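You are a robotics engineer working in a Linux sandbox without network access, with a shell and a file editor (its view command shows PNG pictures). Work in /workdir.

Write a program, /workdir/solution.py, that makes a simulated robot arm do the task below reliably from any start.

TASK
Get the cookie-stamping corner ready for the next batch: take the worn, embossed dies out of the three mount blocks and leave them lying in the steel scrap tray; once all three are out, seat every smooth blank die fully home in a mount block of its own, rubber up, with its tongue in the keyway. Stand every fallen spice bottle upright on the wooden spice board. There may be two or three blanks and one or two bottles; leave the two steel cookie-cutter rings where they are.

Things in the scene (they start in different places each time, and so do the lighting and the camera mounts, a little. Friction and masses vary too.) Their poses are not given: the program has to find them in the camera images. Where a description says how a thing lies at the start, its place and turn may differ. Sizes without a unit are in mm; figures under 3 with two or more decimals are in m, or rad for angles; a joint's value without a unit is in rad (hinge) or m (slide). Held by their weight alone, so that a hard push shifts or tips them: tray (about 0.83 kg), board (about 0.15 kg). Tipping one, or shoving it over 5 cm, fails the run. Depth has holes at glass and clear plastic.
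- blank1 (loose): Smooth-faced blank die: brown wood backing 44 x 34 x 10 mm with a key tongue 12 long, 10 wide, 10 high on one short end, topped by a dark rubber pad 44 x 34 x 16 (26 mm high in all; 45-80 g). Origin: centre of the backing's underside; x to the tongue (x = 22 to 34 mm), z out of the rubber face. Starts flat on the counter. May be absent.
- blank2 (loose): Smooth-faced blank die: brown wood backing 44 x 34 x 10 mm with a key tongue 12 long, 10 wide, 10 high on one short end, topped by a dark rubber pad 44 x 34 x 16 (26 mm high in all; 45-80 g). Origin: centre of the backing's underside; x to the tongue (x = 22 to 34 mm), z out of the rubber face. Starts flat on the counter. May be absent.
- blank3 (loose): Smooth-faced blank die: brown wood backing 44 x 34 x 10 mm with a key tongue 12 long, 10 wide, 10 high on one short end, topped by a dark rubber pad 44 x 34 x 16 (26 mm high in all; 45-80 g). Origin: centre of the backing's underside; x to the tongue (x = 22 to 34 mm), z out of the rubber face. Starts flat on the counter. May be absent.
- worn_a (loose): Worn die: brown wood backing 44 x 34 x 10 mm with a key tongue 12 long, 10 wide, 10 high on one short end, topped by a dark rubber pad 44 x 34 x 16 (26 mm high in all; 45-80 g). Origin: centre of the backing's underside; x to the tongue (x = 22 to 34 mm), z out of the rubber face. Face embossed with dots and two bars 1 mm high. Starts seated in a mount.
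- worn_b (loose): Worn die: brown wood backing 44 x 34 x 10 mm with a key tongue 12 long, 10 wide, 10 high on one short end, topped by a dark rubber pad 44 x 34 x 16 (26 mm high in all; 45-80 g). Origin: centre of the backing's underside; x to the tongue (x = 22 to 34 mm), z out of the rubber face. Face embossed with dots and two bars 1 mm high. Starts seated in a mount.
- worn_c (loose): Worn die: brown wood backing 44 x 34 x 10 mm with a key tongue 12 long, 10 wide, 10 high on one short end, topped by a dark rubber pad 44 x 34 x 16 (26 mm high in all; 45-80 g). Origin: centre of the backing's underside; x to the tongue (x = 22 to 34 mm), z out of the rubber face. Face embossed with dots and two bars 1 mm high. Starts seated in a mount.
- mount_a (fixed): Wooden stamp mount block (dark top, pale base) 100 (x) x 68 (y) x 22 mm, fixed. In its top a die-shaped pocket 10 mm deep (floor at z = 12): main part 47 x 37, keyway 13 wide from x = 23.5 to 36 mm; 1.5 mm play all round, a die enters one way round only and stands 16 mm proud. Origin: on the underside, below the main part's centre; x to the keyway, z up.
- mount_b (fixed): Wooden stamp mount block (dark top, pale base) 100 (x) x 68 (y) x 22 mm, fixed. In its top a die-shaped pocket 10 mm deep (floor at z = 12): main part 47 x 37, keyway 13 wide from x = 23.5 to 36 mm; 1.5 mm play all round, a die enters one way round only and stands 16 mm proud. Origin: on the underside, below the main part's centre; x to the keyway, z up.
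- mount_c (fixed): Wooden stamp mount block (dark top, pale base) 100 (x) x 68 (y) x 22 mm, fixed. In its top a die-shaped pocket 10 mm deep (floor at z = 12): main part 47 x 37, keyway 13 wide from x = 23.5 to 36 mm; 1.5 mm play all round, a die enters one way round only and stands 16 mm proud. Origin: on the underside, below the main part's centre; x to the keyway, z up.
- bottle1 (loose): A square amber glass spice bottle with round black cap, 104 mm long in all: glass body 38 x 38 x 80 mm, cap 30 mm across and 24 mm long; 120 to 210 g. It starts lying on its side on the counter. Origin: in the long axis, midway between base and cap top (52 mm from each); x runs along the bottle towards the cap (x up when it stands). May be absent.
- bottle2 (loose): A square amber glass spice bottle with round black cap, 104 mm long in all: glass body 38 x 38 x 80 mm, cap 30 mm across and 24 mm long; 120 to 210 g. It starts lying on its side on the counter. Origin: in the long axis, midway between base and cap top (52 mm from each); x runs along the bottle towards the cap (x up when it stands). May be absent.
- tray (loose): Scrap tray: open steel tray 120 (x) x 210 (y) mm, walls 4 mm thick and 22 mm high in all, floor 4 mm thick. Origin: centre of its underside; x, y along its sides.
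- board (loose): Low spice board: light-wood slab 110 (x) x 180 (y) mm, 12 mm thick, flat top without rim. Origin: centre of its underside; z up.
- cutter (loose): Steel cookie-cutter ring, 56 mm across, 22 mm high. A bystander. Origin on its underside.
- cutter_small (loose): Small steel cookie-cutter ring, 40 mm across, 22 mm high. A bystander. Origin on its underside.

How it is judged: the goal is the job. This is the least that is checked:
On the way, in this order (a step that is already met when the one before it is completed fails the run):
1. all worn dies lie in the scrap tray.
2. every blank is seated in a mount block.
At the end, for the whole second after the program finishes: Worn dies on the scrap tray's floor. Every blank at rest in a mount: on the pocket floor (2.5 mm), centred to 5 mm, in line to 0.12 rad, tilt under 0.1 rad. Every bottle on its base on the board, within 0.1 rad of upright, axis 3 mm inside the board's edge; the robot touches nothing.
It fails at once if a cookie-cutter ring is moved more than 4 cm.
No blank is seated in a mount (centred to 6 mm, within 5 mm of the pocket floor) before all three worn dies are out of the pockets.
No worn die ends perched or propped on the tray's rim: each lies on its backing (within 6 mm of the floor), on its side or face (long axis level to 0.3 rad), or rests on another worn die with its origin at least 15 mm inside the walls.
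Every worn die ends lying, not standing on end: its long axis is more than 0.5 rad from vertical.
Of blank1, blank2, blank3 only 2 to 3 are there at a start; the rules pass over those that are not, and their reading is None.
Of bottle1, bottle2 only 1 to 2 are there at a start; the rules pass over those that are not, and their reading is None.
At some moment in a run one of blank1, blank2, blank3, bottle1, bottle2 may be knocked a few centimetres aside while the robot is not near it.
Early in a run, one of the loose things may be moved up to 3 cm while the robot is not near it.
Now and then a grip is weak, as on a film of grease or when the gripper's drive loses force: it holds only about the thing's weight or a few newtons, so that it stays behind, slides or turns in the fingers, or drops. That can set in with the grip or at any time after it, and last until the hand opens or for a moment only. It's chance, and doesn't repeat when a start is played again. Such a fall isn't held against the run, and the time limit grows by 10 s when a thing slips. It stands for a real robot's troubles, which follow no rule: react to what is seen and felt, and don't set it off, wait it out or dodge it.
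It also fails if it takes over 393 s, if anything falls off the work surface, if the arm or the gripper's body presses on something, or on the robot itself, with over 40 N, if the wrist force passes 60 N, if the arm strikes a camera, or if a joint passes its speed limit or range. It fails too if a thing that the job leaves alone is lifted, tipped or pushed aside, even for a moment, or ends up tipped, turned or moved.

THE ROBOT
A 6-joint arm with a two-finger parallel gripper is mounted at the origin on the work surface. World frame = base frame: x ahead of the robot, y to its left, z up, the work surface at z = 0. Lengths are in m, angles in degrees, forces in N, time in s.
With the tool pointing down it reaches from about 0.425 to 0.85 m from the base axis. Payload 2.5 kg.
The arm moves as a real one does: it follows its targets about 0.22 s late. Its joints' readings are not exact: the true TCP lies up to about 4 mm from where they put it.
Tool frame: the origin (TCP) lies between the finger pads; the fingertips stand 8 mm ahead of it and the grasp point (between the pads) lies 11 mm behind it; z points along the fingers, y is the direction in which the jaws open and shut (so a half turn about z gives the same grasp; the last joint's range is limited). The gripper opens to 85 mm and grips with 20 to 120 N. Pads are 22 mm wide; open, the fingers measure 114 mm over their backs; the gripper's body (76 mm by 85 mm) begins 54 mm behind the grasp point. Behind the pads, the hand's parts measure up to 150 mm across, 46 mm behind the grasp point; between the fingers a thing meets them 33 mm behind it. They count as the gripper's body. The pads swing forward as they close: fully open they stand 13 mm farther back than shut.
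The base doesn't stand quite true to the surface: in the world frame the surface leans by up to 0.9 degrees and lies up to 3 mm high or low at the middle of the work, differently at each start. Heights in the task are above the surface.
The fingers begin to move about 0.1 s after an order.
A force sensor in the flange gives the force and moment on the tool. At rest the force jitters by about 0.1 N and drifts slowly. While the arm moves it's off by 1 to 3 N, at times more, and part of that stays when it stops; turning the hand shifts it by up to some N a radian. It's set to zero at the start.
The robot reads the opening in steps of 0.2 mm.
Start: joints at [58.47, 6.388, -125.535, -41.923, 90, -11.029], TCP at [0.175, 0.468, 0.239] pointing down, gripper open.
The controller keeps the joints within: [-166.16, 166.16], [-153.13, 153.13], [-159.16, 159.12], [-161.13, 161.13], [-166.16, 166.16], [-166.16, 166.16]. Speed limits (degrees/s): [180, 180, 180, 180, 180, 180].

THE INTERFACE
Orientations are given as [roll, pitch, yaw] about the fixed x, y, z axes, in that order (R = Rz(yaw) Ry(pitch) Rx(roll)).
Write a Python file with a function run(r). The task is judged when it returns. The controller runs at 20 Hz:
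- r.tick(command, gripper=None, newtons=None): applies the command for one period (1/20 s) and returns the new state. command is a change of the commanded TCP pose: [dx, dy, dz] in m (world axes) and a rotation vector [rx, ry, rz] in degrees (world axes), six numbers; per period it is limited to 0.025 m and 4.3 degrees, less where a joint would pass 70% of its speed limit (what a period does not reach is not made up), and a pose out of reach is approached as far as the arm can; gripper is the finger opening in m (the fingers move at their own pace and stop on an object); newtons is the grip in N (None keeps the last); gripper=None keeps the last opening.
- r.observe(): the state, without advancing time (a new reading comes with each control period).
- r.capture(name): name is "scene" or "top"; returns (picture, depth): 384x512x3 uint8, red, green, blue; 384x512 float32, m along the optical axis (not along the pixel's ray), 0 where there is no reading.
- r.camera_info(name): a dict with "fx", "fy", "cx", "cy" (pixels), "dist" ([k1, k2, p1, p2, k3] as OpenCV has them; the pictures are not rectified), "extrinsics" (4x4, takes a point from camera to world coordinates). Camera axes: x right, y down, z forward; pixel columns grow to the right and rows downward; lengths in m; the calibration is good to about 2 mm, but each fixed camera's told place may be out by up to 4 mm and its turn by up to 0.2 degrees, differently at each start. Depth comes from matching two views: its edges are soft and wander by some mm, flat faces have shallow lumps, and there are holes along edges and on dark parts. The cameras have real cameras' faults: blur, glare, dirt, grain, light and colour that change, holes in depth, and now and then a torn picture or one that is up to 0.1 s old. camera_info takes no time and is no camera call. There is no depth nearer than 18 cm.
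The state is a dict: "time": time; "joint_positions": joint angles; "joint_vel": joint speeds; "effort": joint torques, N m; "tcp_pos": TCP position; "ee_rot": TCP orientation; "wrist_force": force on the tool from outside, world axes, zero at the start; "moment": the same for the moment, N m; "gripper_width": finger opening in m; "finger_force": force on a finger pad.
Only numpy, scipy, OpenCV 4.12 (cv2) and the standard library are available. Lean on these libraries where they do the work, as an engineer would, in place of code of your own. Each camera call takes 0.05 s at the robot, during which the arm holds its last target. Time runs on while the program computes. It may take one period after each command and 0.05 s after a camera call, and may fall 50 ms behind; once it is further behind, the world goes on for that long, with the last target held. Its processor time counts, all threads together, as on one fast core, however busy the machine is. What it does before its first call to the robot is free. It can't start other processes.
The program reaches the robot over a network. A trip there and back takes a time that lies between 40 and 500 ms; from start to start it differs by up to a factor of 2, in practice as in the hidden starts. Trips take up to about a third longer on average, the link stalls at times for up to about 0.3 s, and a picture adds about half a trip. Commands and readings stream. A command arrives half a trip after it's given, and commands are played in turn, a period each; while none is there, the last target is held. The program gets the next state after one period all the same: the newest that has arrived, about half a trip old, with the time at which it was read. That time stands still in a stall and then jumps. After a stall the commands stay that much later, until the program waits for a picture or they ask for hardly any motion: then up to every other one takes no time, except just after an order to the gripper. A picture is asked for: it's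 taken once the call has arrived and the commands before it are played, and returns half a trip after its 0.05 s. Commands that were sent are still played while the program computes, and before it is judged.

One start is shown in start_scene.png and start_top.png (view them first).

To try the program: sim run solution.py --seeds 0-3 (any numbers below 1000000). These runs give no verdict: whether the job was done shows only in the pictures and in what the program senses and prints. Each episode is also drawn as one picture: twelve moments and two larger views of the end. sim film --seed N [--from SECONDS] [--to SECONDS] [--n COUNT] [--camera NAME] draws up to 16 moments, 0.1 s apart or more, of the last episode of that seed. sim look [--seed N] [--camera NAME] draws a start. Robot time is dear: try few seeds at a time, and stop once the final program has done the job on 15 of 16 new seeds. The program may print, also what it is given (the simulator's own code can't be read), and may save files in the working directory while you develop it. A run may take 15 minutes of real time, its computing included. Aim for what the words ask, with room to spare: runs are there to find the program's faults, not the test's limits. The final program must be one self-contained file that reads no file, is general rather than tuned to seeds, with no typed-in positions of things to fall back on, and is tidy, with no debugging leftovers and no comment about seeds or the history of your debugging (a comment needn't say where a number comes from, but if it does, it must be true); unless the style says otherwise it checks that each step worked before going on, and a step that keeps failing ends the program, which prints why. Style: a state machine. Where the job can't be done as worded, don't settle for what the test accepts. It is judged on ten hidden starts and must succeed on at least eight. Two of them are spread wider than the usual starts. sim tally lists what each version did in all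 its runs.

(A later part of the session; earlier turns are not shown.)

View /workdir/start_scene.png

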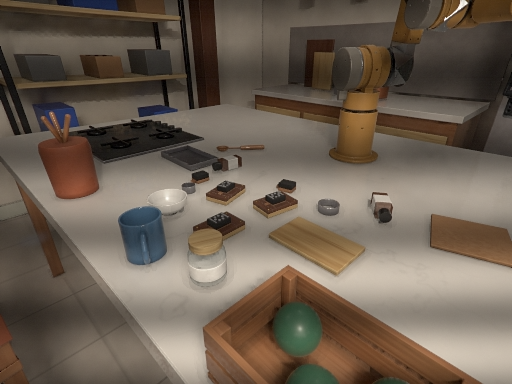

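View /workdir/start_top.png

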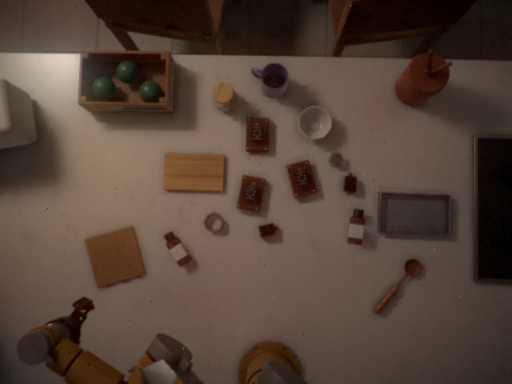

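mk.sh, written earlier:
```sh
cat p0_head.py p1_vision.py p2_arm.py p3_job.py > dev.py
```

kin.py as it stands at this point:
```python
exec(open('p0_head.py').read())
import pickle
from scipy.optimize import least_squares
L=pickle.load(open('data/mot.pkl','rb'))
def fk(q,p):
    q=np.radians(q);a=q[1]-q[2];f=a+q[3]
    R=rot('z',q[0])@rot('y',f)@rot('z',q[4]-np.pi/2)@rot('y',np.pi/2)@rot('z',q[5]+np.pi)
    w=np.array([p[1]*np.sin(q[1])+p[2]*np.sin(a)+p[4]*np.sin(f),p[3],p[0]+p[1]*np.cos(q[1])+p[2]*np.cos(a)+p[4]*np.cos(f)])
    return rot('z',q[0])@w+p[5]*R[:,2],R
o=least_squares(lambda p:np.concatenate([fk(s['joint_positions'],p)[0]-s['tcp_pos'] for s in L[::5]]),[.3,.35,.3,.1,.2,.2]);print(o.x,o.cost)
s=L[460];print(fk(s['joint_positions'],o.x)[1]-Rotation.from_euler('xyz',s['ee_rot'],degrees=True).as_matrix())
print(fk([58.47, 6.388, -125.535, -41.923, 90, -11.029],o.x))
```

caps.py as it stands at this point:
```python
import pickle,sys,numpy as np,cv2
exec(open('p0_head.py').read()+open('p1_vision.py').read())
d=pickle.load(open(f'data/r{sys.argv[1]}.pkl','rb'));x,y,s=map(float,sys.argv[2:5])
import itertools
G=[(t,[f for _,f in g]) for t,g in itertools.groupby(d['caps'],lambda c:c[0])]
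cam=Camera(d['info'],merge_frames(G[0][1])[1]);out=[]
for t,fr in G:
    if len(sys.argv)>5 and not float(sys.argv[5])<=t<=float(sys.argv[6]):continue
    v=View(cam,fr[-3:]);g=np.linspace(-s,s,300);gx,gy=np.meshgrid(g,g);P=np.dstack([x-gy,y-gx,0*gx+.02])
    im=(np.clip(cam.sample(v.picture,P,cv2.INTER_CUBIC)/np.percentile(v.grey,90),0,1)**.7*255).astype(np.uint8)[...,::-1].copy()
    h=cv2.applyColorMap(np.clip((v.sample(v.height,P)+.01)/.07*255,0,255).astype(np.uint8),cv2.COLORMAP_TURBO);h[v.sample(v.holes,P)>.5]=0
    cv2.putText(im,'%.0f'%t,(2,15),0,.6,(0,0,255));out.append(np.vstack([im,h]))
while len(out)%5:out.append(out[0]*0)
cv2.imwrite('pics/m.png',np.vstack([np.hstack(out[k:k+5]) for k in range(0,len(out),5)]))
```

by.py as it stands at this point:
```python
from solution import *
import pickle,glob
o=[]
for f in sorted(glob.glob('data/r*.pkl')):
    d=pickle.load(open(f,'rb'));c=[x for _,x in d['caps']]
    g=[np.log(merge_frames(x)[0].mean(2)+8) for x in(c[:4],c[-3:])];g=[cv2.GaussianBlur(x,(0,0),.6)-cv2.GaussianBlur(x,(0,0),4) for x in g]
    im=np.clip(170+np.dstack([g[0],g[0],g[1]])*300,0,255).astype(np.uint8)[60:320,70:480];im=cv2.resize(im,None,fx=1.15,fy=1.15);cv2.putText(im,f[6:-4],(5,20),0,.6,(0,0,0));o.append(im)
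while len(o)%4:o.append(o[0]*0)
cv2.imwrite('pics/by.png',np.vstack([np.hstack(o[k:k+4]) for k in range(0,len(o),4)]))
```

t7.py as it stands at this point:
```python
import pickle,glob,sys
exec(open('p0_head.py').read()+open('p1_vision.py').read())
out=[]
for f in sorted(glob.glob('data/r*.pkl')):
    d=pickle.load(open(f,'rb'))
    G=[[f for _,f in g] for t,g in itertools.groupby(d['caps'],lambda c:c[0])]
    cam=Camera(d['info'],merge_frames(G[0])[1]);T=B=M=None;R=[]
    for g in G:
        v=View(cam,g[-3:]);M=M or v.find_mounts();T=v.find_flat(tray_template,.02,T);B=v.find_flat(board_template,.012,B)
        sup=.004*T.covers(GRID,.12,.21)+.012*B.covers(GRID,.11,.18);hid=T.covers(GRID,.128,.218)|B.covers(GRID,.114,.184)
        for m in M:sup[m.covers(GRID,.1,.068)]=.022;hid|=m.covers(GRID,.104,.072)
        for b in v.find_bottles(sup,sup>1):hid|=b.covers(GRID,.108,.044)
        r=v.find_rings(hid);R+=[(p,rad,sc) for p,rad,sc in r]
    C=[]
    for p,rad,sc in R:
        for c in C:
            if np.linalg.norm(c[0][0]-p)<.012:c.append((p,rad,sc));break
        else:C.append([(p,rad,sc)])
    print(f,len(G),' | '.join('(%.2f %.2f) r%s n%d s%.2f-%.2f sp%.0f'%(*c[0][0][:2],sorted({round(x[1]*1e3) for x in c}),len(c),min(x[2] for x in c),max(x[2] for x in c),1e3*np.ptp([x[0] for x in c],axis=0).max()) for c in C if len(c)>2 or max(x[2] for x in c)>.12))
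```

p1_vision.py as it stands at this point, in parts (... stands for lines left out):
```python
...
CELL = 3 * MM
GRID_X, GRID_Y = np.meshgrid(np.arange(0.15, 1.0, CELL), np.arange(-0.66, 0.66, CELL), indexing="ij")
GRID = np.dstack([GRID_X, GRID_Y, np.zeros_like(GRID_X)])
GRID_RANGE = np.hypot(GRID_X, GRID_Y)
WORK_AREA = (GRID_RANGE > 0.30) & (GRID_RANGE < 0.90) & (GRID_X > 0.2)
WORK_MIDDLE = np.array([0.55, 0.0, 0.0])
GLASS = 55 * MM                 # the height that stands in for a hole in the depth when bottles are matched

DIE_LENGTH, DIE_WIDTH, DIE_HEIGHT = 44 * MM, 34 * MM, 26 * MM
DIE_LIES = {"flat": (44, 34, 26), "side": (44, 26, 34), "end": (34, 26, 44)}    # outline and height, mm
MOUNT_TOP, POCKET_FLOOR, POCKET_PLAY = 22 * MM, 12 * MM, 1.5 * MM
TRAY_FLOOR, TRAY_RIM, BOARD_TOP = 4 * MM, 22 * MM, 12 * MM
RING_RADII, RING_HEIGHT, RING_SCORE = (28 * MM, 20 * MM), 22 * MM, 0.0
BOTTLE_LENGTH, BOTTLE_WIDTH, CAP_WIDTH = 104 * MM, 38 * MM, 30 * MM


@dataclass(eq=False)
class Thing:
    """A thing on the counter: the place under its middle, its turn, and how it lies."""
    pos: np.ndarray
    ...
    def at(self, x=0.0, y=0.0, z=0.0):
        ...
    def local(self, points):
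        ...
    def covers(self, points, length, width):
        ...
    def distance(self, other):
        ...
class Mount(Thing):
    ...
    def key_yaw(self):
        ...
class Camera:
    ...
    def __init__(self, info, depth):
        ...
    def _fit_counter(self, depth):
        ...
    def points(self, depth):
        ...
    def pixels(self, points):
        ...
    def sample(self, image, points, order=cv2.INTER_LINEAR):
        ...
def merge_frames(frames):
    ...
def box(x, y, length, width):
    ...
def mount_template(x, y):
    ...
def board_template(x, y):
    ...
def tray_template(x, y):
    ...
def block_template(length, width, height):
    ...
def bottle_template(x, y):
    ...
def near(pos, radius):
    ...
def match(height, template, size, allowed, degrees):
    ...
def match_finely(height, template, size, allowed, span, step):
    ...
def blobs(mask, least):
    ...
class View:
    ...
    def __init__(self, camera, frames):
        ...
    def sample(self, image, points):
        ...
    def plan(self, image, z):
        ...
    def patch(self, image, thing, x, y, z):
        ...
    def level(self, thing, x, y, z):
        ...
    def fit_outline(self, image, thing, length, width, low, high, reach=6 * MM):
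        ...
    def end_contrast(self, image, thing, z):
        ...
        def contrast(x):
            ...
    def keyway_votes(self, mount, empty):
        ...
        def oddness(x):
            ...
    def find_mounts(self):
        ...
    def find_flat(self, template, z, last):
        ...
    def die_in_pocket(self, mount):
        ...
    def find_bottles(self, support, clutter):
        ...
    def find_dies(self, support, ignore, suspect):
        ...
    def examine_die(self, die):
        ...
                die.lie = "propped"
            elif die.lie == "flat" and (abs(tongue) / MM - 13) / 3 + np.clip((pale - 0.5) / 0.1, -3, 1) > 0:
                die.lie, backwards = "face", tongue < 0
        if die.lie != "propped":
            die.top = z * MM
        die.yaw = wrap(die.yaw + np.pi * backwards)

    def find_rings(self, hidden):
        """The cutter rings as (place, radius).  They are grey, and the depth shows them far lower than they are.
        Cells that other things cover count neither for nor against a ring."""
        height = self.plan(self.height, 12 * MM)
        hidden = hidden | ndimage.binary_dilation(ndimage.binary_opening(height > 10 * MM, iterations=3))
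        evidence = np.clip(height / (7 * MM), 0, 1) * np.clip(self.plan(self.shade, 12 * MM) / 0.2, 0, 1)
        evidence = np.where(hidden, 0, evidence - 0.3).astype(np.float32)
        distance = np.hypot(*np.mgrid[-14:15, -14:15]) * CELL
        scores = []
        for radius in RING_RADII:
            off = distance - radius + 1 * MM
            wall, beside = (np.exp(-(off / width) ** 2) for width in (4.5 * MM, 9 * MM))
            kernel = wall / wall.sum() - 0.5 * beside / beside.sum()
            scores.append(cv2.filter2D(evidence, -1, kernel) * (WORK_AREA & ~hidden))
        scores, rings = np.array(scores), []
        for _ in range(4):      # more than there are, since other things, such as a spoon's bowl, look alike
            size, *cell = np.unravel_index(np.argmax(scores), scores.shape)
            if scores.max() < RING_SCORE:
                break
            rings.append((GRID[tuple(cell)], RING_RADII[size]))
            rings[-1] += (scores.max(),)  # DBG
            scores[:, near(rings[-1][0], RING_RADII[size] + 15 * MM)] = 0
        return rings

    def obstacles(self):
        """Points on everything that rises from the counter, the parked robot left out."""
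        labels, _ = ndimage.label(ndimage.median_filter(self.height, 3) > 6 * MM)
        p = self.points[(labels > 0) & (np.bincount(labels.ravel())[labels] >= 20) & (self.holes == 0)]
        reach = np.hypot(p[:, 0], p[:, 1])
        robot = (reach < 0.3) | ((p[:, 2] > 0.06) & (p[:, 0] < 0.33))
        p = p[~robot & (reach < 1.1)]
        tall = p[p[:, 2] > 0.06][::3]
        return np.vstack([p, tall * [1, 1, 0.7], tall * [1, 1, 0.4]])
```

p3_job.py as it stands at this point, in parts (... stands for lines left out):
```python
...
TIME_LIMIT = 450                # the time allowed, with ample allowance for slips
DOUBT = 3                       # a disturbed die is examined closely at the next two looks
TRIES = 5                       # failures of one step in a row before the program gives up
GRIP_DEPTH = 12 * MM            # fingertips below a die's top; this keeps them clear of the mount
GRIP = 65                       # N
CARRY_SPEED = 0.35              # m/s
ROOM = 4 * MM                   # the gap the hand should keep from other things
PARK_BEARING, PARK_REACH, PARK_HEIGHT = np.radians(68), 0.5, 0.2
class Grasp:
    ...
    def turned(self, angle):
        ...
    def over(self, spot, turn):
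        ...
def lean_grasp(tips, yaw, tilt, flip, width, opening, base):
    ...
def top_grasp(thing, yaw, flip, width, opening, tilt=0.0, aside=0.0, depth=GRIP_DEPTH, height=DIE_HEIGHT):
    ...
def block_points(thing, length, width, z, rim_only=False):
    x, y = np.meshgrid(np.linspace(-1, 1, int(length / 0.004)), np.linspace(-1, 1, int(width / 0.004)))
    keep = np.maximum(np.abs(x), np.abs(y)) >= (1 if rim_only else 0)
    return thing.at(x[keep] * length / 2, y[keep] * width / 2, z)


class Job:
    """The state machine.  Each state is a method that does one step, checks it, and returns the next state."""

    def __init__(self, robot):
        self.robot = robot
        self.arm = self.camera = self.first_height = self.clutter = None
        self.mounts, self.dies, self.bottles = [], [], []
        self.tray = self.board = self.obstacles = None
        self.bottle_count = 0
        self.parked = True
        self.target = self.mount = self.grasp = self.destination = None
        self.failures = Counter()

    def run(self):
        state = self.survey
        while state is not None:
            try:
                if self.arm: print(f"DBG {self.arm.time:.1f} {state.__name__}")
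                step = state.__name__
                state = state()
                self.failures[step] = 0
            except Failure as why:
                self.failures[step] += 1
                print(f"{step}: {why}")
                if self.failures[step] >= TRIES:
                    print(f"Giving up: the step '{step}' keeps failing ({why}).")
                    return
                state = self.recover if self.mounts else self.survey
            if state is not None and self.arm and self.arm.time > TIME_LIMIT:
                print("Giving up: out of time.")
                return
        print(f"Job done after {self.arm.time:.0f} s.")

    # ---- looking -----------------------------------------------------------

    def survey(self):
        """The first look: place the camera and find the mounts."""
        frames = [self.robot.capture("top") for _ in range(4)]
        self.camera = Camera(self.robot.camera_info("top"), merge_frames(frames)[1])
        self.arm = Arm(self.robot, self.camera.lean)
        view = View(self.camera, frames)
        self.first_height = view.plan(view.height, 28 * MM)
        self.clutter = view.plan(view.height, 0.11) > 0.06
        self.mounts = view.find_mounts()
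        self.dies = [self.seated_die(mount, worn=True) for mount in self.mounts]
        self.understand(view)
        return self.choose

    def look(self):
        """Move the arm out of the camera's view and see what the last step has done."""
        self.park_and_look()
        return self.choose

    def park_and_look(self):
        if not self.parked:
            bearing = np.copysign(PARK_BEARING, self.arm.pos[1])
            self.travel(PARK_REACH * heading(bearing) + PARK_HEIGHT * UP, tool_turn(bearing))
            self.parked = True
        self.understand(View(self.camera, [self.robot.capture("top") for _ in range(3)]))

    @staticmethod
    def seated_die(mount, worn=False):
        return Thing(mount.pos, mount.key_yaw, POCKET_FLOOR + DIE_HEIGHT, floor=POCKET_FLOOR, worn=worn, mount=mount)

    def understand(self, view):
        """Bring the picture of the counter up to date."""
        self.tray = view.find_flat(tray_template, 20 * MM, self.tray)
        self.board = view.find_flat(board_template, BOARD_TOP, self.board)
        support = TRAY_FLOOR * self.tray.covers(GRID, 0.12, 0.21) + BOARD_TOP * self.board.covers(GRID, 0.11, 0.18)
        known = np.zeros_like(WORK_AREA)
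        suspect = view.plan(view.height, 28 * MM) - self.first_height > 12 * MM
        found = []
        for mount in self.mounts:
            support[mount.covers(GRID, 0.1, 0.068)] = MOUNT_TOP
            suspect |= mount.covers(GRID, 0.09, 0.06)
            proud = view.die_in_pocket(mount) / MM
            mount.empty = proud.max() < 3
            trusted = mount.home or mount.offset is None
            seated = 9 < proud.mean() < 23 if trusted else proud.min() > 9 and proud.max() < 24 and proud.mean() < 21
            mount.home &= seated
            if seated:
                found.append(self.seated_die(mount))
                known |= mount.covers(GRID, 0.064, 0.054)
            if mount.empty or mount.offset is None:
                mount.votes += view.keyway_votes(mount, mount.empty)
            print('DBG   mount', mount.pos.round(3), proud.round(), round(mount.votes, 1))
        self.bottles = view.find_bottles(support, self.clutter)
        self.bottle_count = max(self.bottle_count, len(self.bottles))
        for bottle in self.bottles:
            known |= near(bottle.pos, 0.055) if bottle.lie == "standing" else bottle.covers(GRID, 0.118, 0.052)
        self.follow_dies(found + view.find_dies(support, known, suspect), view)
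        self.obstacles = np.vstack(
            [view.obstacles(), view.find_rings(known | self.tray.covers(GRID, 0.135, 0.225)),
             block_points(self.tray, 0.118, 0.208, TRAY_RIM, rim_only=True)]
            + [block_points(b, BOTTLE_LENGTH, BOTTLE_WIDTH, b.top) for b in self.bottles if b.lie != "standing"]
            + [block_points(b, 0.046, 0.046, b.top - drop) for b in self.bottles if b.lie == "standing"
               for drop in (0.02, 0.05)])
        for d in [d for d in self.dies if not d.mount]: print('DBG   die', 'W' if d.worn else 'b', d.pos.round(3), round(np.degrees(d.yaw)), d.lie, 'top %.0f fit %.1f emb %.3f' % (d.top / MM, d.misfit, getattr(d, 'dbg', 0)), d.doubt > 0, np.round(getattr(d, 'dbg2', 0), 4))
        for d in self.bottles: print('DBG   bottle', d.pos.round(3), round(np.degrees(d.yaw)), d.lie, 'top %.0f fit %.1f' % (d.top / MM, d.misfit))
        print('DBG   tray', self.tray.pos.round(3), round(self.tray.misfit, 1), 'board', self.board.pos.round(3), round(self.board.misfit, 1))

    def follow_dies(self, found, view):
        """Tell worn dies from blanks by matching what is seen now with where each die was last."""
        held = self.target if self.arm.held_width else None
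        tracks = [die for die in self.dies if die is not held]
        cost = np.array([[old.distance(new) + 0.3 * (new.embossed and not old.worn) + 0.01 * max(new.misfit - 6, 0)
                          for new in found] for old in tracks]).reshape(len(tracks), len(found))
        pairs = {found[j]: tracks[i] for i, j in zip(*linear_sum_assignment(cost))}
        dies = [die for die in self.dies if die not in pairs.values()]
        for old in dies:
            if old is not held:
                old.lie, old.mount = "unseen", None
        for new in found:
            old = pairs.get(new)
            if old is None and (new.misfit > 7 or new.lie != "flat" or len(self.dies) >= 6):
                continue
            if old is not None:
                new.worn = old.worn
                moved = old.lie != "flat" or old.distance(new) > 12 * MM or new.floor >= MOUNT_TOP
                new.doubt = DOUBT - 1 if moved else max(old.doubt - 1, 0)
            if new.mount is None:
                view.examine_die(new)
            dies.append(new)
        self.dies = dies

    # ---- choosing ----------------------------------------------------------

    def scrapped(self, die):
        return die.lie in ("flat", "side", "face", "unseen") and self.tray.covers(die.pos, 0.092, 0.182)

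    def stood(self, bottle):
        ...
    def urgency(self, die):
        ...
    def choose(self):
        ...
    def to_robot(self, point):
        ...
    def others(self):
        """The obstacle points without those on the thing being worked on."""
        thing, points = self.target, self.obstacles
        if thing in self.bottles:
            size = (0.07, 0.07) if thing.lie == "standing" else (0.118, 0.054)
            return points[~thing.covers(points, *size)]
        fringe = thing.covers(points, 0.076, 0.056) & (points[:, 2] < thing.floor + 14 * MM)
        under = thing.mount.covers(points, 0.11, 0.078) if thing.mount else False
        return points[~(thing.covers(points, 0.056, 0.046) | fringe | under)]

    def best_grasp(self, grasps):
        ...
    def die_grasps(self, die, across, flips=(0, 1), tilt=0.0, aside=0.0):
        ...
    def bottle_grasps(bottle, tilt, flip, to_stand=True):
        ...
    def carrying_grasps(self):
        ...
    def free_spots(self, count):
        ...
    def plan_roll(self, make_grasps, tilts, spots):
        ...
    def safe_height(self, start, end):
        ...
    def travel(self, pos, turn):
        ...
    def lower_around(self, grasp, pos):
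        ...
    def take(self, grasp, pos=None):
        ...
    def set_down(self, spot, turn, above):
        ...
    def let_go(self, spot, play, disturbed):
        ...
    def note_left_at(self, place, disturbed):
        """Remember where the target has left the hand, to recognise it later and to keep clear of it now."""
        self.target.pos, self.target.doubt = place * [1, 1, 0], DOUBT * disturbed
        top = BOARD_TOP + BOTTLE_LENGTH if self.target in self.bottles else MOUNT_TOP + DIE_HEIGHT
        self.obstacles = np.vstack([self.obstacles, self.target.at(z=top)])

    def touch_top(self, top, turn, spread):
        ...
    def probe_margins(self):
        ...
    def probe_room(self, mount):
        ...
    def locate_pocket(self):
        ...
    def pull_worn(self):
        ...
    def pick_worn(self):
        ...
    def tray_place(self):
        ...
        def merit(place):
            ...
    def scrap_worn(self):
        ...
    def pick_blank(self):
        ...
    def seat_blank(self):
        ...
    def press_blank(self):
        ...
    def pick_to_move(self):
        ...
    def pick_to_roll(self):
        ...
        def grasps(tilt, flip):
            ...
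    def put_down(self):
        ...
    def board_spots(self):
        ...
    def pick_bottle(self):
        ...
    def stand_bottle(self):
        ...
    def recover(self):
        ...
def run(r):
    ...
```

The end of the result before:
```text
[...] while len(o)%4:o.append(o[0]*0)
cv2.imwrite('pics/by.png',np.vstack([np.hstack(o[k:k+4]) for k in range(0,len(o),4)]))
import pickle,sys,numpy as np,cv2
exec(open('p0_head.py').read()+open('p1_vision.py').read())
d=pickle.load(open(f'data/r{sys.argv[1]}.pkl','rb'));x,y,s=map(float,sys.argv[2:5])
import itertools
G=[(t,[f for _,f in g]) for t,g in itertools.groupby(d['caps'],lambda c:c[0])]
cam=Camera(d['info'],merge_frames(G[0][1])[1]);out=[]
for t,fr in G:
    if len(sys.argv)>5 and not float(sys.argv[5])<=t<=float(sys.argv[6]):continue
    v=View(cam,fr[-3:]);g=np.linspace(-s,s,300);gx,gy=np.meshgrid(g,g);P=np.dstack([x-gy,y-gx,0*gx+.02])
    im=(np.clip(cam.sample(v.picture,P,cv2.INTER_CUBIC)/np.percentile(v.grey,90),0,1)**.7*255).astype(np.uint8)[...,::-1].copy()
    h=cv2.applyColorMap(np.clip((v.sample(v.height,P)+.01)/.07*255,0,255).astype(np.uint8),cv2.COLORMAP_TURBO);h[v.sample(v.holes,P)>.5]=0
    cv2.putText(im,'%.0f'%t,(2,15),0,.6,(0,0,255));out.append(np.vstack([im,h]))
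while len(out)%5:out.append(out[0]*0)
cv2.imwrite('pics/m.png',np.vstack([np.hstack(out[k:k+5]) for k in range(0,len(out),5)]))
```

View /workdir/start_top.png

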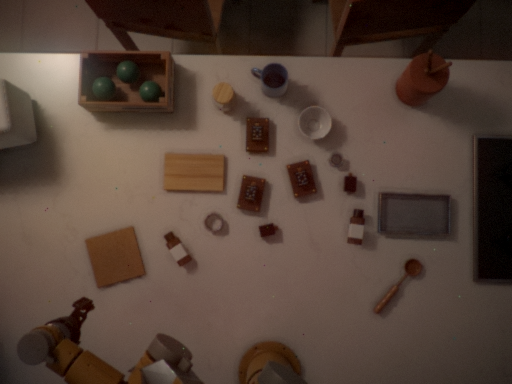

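```bash
cd /workdir && cat > t8a.py <<'E'
import pickle,glob,sys
exec(open('p0_head.py').read()+open('p1_vision.py').read())
out={}
for f in sorted(glob.glob('data/r*.pkl')):
    d=pickle.load(open(f,'rb'))
    G=[(t,[f for _,f in g]) for t,g in itertools.groupby(d['caps'],lambda c:c[0])]
    cam=Camera(d['info'],merge_frames(G[0][1])[1]);T=B=M=None;R=[]
    for t,g in G:
        v=View(cam,g[-3:]);M=M or v.find_mounts();T=v.find_flat(tray_template,.02,T);B=v.find_flat(board_template,.012,B)
        sup=.004*T.covers(GRID,.12,.21)+.012*B.covers(GRID,.11,.18);hid=T.covers(GRID,.128,.218)|B.covers(GRID,.114,.184)
        for m in M:sup[m.covers(GRID,.1,.068)]=.022;hid|=m.covers(GRID,.104,.072)
        for b in v.find_bottles(sup,sup>1):hid|=b.covers(GRID,.108,.044)
        R.append((t,v.plan(v.height,.012),v.plan(v.shade,.012).astype(np.float32),hid))
    out[f[6:-4]]=R
pickle.dump(out,open('/tmp/rings.pkl','wb'))
E
python3 t8a.py
cat > t8.py <<'E'
import pickle,glob,sys
exec(open('p0_head.py').read()+open('p1_vision.py').read())
D=pickle.load(open('/tmp/rings.pkl','rb'))
def score(height,shade,hidden):
    hidden = hidden | ndimage.binary_dilation(ndimage.binary_opening(height > 10 * MM, iterations=3))
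    ev = np.clip(height / (7 * MM), 0, 1) * np.clip(shade / 0.2, 0, 1)
    ev = np.where(hidden, 0.3, ev).astype(np.float32)
    distance = np.hypot(*np.mgrid[-16:17, -16:17]) * CELL
    S=[]
    for radius in RING_RADII:
        off = distance - radius + 1 * MM
        wall = np.exp(-(off / (4.5*MM)) ** 2); ins=(off<-11*MM)*1.; outs=((off>9*MM)&(off<18*MM))*1.
        k=wall/wall.sum()-.5*ins/ins.sum()-.5*outs/outs.sum()
        S.append(cv2.filter2D(ev,-1,k)*(WORK_AREA&~hidden))
    return np.array(S),ev
for f,V in D.items():
    R=[]
    for t,h,s,hid in V:
        S,ev=score(h,s,hid)
        for _ in range(4):
            size,*cell=np.unravel_index(np.argmax(S),S.shape);R.append((GRID[tuple(cell)],RING_RADII[size],S.max()));S[:,near(R[-1][0],RING_RADII[size]+.015)]=0
    C=[]
    for p,rad,sc in R:
        for c in C:
            if np.linalg.norm(c[0][0]-p)<.012:c.append((p,rad,sc));break
        else:C.append([(p,rad,sc)])
    print(f,len(V),' | '.join('(%.2f %.2f) r%s n%d s%.2f-%.2f'%(*c[0][0][:2],sorted({round(x[1]*1e3) for x in c}),len(c),min(x[2] for x in c),max(x[2] for x in c)) for c in C if max(x[2] for x in c)>.25))
E
python3 t8.py
```

View /workdir/pics/m.png

```text
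11811 8 (0.40 0.00) r[20] n8 s0.51-0.62 | (0.56 0.06) r[28] n8 s0.49-0.62 | (0.40 -0.49) r[20] n8 s0.49-0.57 | (0.32 -0.41) r[20] n1 s0.26-0.26 | (0.49 -0.59) r[20] n1 s0.27-0.27 | (0.35 -0.63) r[28] n1 s0.28-0.28 | (0.34 -0.46) r[20] n1 s0.25-0.25 | (0.27 0.51) r[20] n2 s0.26-0.34
3028 7 (0.37 -0.47) r[20] n7 s0.54-0.65 | (0.68 -0.10) r[20] n7 s0.50-0.63 | (0.47 -0.04) r[28] n7 s0.48-0.56 | (0.26 0.50) r[20] n1 s0.31-0.31 | (0.33 -0.47) r[20] n2 s0.25-0.29 | (0.53 -0.58) r[28] n1 s0.28-0.28 | (0.27 -0.62) r[20] n1 s0.26-0.26 | (0.36 0.53) r[20] n1 s0.30-0.30
34966 7 (0.55 0.03) r[28] n7 s0.58-0.62 | (0.44 -0.08) r[20] n6 s0.35-0.61 | (0.43 -0.51) r[20] n7 s0.51-0.62 | (0.32 -0.50) r[20] n1 s0.29-0.29 | (0.36 -0.50) r[20] n2 s0.27-0.32 | (0.34 -0.47) r[20] n1 s0.30-0.30 | (0.39 -0.52) r[20] n2 s0.27-0.27 | (0.28 -0.48) r[20] n1 s0.29-0.29
40313 6 (0.51 -0.21) r[20] n6 s0.63-0.73 | (0.35 -0.38) r[20] n6 s0.50-0.65 | (0.53 0.09) r[28] n6 s0.43-0.58 | (0.22 -0.32) r[20] n2 s0.28-0.31 | (0.24 -0.37) r[20] n2 s0.30-0.32 | (0.36 0.52) r[20] n1 s0.29-0.29 | (0.27 -0.34) r[20] n1 s0.28-0.28
43356 10 (0.66 0.08) r[28] n10 s0.61-0.75 | (0.40 -0.53) r[20] n10 s0.43-0.60 | (0.51 -0.10) r[20] n10 s0.52-0.69 | (0.46 -0.66) r[28] n2 s0.30-0.33 | (0.47 -0.59) r[20] n2 s0.28-0.28 | (0.34 -0.49) r[20] n1 s0.33-0.33 | (0.27 0.50) r[20] n1 s0.34-0.34 | (0.59 -0.59) r[20] n1 s0.27-0.27 | (0.39 -0.49) r[20] n1 s0.26-0.26
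47648 10 (0.55 0.03) r[28] n10 s0.51-0.64 | (0.41 -0.49) r[20] n10 s0.60-0.69 | (0.56 -0.10) r[20] n10 s0.55-0.69 | (0.75 -0.18) r[20] n2 s0.27-0.30 | (0.40 -0.59) r[20] n1 s0.27-0.27 | (0.34 -0.43) r[20] n1 s0.28-0.28 | (0.32 0.41) r[20] n2 s0.26-0.29 | (0.27 -0.42) r[20] n2 s0.29-0.30 | (0.48 -0.63) r[28] n1 s0.34-0.34 | (0.34 -0.46) r[20] n1 s0.27-0.27
50474 10 (0.54 -0.08) r[20] n10 s0.52-0.67 | (0.44 -0.50) r[20] n10 s0.43-0.62 | (0.53 0.06) r[28] n10 s0.42-0.52 | (0.42 -0.47) r[20] n4 s0.25-0.32 | (0.36 0.53) r[20] n1 s0.26-0.26 | (0.38 -0.48) r[20] n2 s0.27-0.30 | (0.78 -0.13) r[20] n2 s0.29-0.33 | (0.38 0.50) r[20] n1 s0.32-0.32
60779 9 (0.48 -0.12) r[20] n9 s0.57-0.76 | (0.39 -0.51) r[20] n9 s0.47-0.66 | (0.58 0.06) r[28] n9 s0.44-0.63 | (0.37 -0.48) r[20] n3 s0.26-0.32 | (0.83 -0.18) r[20] n3 s0.27-0.33 | (0.36 0.53) r[20] n1 s0.27-0.27 | (0.33 -0.49) r[20] n1 s0.29-0.29 | (0.37 -0.59) r[20] n1 s0.26-0.26
6228 10 (0.41 -0.46) r[20] n10 s0.44-0.64 | (0.53 -0.05) r[20] n10 s0.56-0.78 | (0.55 0.12) r[28] n10 s0.44-0.55 | (0.38 0.44) r[20, 28] n3 s0.25-0.30 | (0.37 -0.46) r[20] n3 s0.28-0.30 | (0.38 0.45) r[20] n1 s0.35-0.35 | (0.76 -0.16) r[28] n1 s0.40-0.40 | (0.38 -0.43) r[20] n1 s0.26-0.26 | (0.56 -0.59) r[20] n1 s0.26-0.26
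70945 9 (0.40 -0.52) r[20] n9 s0.43-0.61 | (0.55 0.13) r[28] n9 s0.45-0.53 | (0.43 -0.15) r[20] n9 s0.41-0.62 | (0.35 -0.52) r[20] n1 s0.25-0.25 | (0.33 -0.47) r[20] n1 s0.26-0.26 | (0.37 -0.49) r[20] n2 s0.27-0.28 | (0.40 0.44) r[20] n1 s0.36-0.36 | (0.27 0.50) r[20] n1 s0.37-0.37
73939 12 (0.52 0.09) r[28] n12 s0.60-0.67 | (0.51 -0.10) r[20] n12 s0.49-0.65 | (0.40 -0.51) r[20] n12 s0.44-0.70 | (0.74 -0.14) r[20] n4 s0.24-0.29 | (0.36 0.52) r[28] n1 s0.28-0.28 | (0.67 -0.59) r[20] n1 s0.26-0.26
7425 9 (0.56 0.08) r[28] n9 s0.53-0.67 | (0.57 -0.11) r[20] n9 s0.48-0.60 | (0.40 -0.51) r[20] n9 s0.44-0.66 | (0.80 -0.12) r[20] n5 s0.30-0.37 | (0.37 -0.49) r[20] n1 s0.29-0.29 | (0.39 -0.47) r[20] n1 s0.30-0.30 | (0.77 -0.12) r[20] n2 s0.29-0.31
81573 12 (0.68 0.00) r[28] n12 s0.60-0.71 | (0.52 -0.07) r[20] n12 s0.44-0.60 | (0.36 -0.52) r[20] n12 s0.47-0.62 | (0.76 -0.13) r[20] n9 s0.25-0.36 | (0.26 -0.46) r[20] n1 s0.29-0.29
91479 13 (0.51 -0.18) r[20] n13 s0.62-0.76 | (0.54 0.01) r[28] n13 s0.55-0.65 | (0.44 -0.53) r[20] n13 s0.49-0.68 | (0.82 -0.14) r[20] n11 s0.26-0.35 | (0.27 0.50) r[20] n1 s0.31-0.31 | (0.40 -0.52) r[20] n1 s0.31-0.31
91560 12 (0.59 0.09) r[28] n12 s0.59-0.69 | (0.41 -0.50) r[20] n12 s0.50-0.61 | (0.52 0.06) r[20] n12 s0.42-0.59 | (0.82 -0.09) r[20] n8 s0.26-0.32 | (0.37 -0.59) r[20] n1 s0.28-0.28 | (0.64 -0.59) r[20] n1 s0.26-0.26 | (0.37 0.49) r[20] n1 s0.28-0.28
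```

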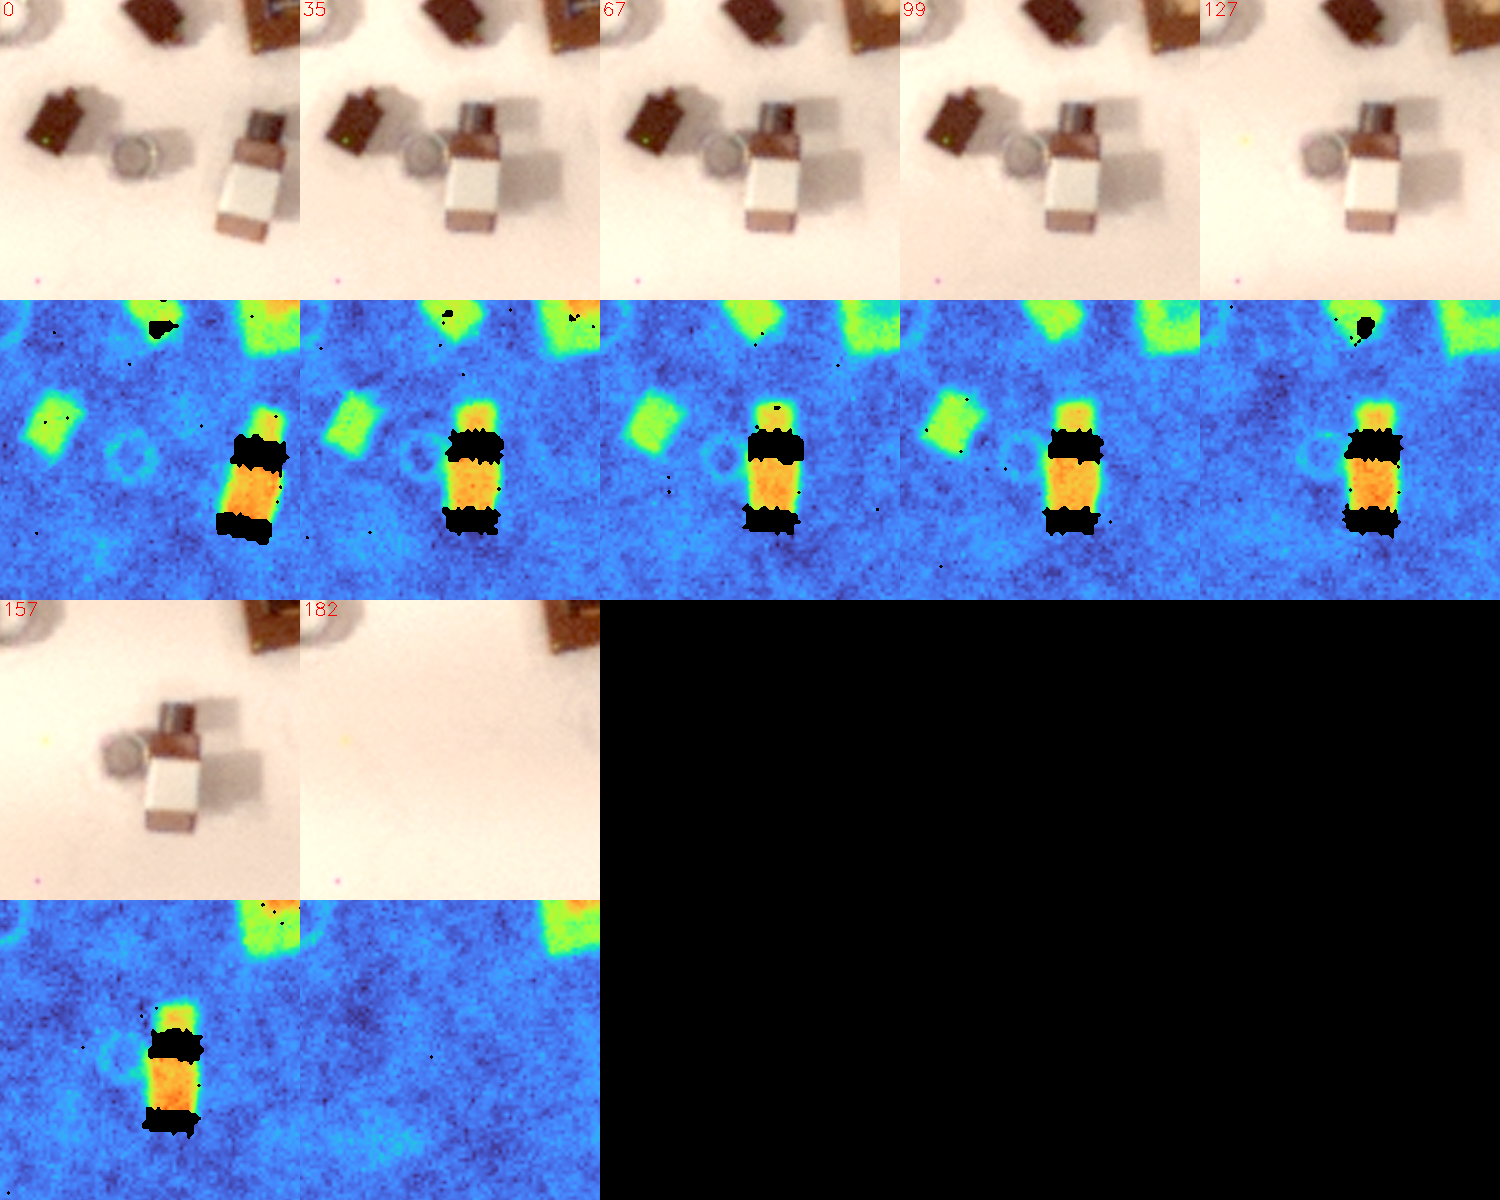

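```bash
cd /workdir && python3 - <<'E'
s=open('p1_vision.py').read()
a=s.index('    def find_rings');b=s.index('    def obstacles')
s=s[:a]+'''    def find_rings(self, hidden, known):
        """The cutter rings, and look-alikes such as a spoon's bowl, as (place, radius).  They are grey, and the depth
        shows them far lower than they are.  A known ring that cannot be made out is taken to be where it was."""
        height = self.plan(self.height, 12 * MM)
        hidden = hidden | ndimage.binary_dilation(ndimage.binary_opening(height > 10 * MM, iterations=3))
        evidence = np.clip(height / (7 * MM), 0, 1) * np.clip(self.plan(self.shade, 12 * MM) / 0.2, 0, 1)
        evidence = np.where(hidden, 0.3, evidence).astype(np.float32)
        distance = np.hypot(*np.mgrid[-16:17, -16:17]) * CELL
        scores = np.zeros((len(RING_RADII), *height.shape))
        for score, radius in zip(scores, RING_RADII):
            off = (distance - radius) / MM + 1
            wall, inside, outside = np.exp(-(off / 4.5) ** 2), off < -11, (off > 9) & (off < 18)
            score += cv2.filter2D(evidence, -1, wall / wall.sum() - (inside / inside.sum() + outside / outside.sum()) / 2)
            for place in (place for place, size in known if size == radius):
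                score += 0.1 * near(place, 0.02)
        scores[:, hidden | ~WORK_AREA] = 0
        rings = []
        while scores.max() > RING_SCORE:
            size, *cell = np.unravel_index(np.argmax(scores), scores.shape)
            rings.append((GRID[tuple(cell)], RING_RADII[size]))
            scores[:, near(rings[-1][0], RING_RADII[size] + 15 * MM)] = 0
        return rings + [old for old in known if all(np.linalg.norm(old[0] - new[0]) > 0.034 for new in rings)]

'''+s[b:]
s=s.replace("22 * MM, 0.0\n","22 * MM, 0.39\n")
s=s.replace('''            score += cv2.filter2D(evidence, -1, wall / wall.sum() - (inside / inside.sum() + outside / outside.sum()) / 2)
''','''            kernel = wall / wall.sum() - 0.5 * inside / inside.sum() - 0.5 * outside / outside.sum()
            score += cv2.filter2D(evidence, -1, kernel)
''')
open('p1_vision.py','w').write(s)
s=open('p3_job.py').read()
s=s.replace("self.mounts, self.dies, self.bottles = [], [], []","self.mounts, self.dies, self.bottles, self.rings = [], [], [], []")
s=s.replace("self.tray = self.board = self.obstacles = None","self.tray = self.board = self.obstacles = self.ring_points = None")
s=s.replace('''        self.obstacles = np.vstack(
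            [view.obstacles(), view.find_rings(known | self.tray.covers(GRID, 0.135, 0.225)),
             block_points(self.tray, 0.118, 0.208, TRAY_RIM, rim_only=True)]
''','''        self.follow_rings(view)
        self.obstacles = np.vstack(
            [view.obstacles(), self.ring_points, block_points(self.tray, 0.118, 0.208, TRAY_RIM, rim_only=True)]
''')
s=s.replace('''    # ---- choosing ---''','''    def follow_rings(self, view):
        """Keep the rings as solid discs, so that no finger is put into one."""
        hidden = self.tray.covers(GRID, 0.128, 0.218) | self.board.covers(GRID, 0.114, 0.184)
        for mount in self.mounts:
            hidden |= mount.covers(GRID, 0.104, 0.072)
        for bottle in self.bottles:
            hidden |= bottle.covers(GRID, 0.108, 0.044)
        self.rings = view.find_rings(hidden, self.rings)
        print('DBG   rings', [(p[:2].round(3).tolist(), round(r / MM)) for p, r in self.rings])
        discs = [GRID[near(place, radius + 2 * MM)] for place, radius in self.rings]
        self.ring_points = np.vstack([np.empty((0, 3)), *discs]) + RING_HEIGHT * UP

    # ---- choosing ---''')
s=s.replace('''            return points[~thing.covers(points, *size)]
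        fringe = thing.covers(points, 0.076, 0.056) & (points[:, 2] < thing.floor + 14 * MM)
        under = thing.mount.covers(points, 0.11, 0.078) if thing.mount else False
        return points[~(thing.covers(points, 0.056, 0.046) | fringe | under)]
''','''            own = thing.covers(points, *size)
        else:
            fringe = thing.covers(points, 0.076, 0.056) & (points[:, 2] < thing.floor + 14 * MM)
            under = thing.mount.covers(points, 0.11, 0.078) if thing.mount else False
            own = thing.covers(points, 0.056, 0.046) | fringe | under
        return np.vstack([points[~own], self.ring_points])
''')
open('p3_job.py','w').write(s)
E
sh mk.sh; cat fake.py; cat fuzz.py | head -60
```

```text
import pickle,sys,time
exec(open('dev.py').read())
class Fake:
    def __init__(s,f):
        s.d=pickle.load(open(f,'rb'));s.p,s.R=forward(START_JOINTS);s.t=0;s.w=.085;s.k=0;s.mx=np.zeros(2)
    def capture(s,n):s.k+=1;return s.d[n][s.k%4]
    def camera_info(s,n):return s.d['info'][n]
    def observe(s):
        return dict(time=s.t,joint_positions=np.degrees(inverse(s.p,s.R)),tcp_pos=s.p,ee_rot=Rotation.from_matrix(s.R).as_euler('xyz',degrees=True),wrist_force=np.zeros(3),moment=np.zeros(3),gripper_width=s.w,finger_force=0)
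    def tick(s,c,gripper=None,newtons=None):
        s.t+=.05;s.p=s.p+c[:3];s.R=Rotation.from_rotvec(c[3:],degrees=True).as_matrix()@s.R
        s.mx=np.maximum(s.mx,[np.linalg.norm(c[:3]),np.linalg.norm(c[3:])])
        if gripper is not None:s.w=gripper or s.obj
        return s.observe()
if __name__=='__main__':
  import glob
  q=np.radians([10,30,-100,-20,60,100]);print(np.degrees(inverse(*forward(q))))
  for f in sorted(glob.glob('data/[kg]*.pkl')):
    r=Fake(f);j=Job(r);P=print
    print=lambda *a:P(*a) if 'gap' in a[0] else None
    j.survey();P(f)
    for m in j.mounts:m.empty=True;m.offset=np.zeros(3)
    for d in j.dies:
        if not d.worn:
            j.target=d;j.take=j.lower_around=lambda *a:None;g=j.arm.grip;j.arm.grip=lambda *a:None
            n=j.pick_blank();j.arm.grip=g;del j.take,j.lower_around
            if n!=j.seat_blank:P('   MOVE')
    for b in list(j.bottles):
        j.target=b;r.obj=.038;t0=time.time();t=r.t
        j.pick_bottle();j.stand_bottle();s=j.destination[0];b.lie='standing';b.top=.116
        j.obstacles=np.vstack([j.obstacles]+[block_points(b,.046,.046,z) for z in(.116,.09,.06)])
        j.travel(PARK_REACH * heading(1.2*np.sign(s[1])) + PARK_HEIGHT * UP, tool_turn(1.2*np.sign(s[1])))
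        P('     t',round(r.t-t,1),round(time.time()-t0,1),r.mx)
    print=P
from fake import *
import fake,glob,copy,builtins
fake.print=lambda *a:None
rg=np.random.default_rng(int(sys.argv[1]));C=Counter()
class F2(Fake):
    def observe(s):
        q=inverse(s.p,s.R,-.1)
        return dict(time=s.t,joint_positions=np.degrees(q),tcp_pos=s.p,ee_rot=Rotation.from_matrix(s.R).as_euler('xyz',degrees=True),wrist_force=np.zeros(3),moment=np.zeros(3),gripper_width=s.w,finger_force=0)
    def tick(s,c,gripper=None,newtons=None):
        q0=inverse(s.p,s.R,-.1);o=Fake.tick(s,c,gripper,newtons);s.qv=max(getattr(s,'qv',0),np.abs(inverse(s.p,s.R,-.1)-q0).max());return o
for f in sorted(glob.glob('data/[kg]*.pkl'))[int(sys.argv[1])::4]:
    r=F2(f);j=Job(r);j.survey();O=j.obstacles;D=j.dies;j.understand=lambda v:None;fake.View_=fake.View
    for m in j.mounts:m.empty=True;m.offset=np.zeros(3)
    j.arm.grip=lambda w,n:setattr(j.arm,'held_width',.001)
    for k in range(45):
        while True:
            rad,az=rg.uniform(.36,.78),rg.uniform(-.85,.85);p=rad*heading(az)
            if np.linalg.norm(O[:,:2]-p[:2],axis=1).min()>.04 and not j.tray.covers(p,.12,.21):break
        kind=rg.choice(['bottle','bottle','flat','worn','side','end','face']);t=Thing(p,rg.uniform(-3.14,3.14));j.obstacles=O;j.bottles=[];j.dies=[]
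        if kind=='bottle':t.top=.038;j.bottles=[t];st=j.pick_bottle
        else:
            t.lie={'worn':'flat'}.get(kind,kind);t.size=np.array(DIE_LIES.get(kind,(44,34,26)))*MM;t.top=t.size[2];j.dies=[t]
            st={'flat':j.pick_blank,'worn':j.pick_worn}.get(kind,j.pick_to_roll)
        j.target=t;seq=[];y=t.yaw;t0=time.time()
        try:
            while st!=j.look:seq.append(st.__name__);st=st()
            seq.append('park');b=np.copysign(PARK_BEARING,j.arm.pos[1]);j.travel(PARK_REACH*heading(b)+PARK_HEIGHT*UP,tool_turn(b));C[kind,'pick_to_move' in seq]+=1
        except Failure as e:
            builtins.print(kind,round(rad,2),round(np.degrees(az)),'rel',round(np.degrees(wrap(y-az))),seq,e);C[kind,'fail']+=1
            r.p,r.R=forward(START_JOINTS);j.arm=Arm(r,j.camera.lean);j.arm.grip=lambda w,n:setattr(j.arm,'held_width',.001)
    builtins.print(r.mx,np.degrees(r.qv)*20)
builtins.print(sorted((str(k[0]),str(k[1]),v) for k,v in C.items()))
```

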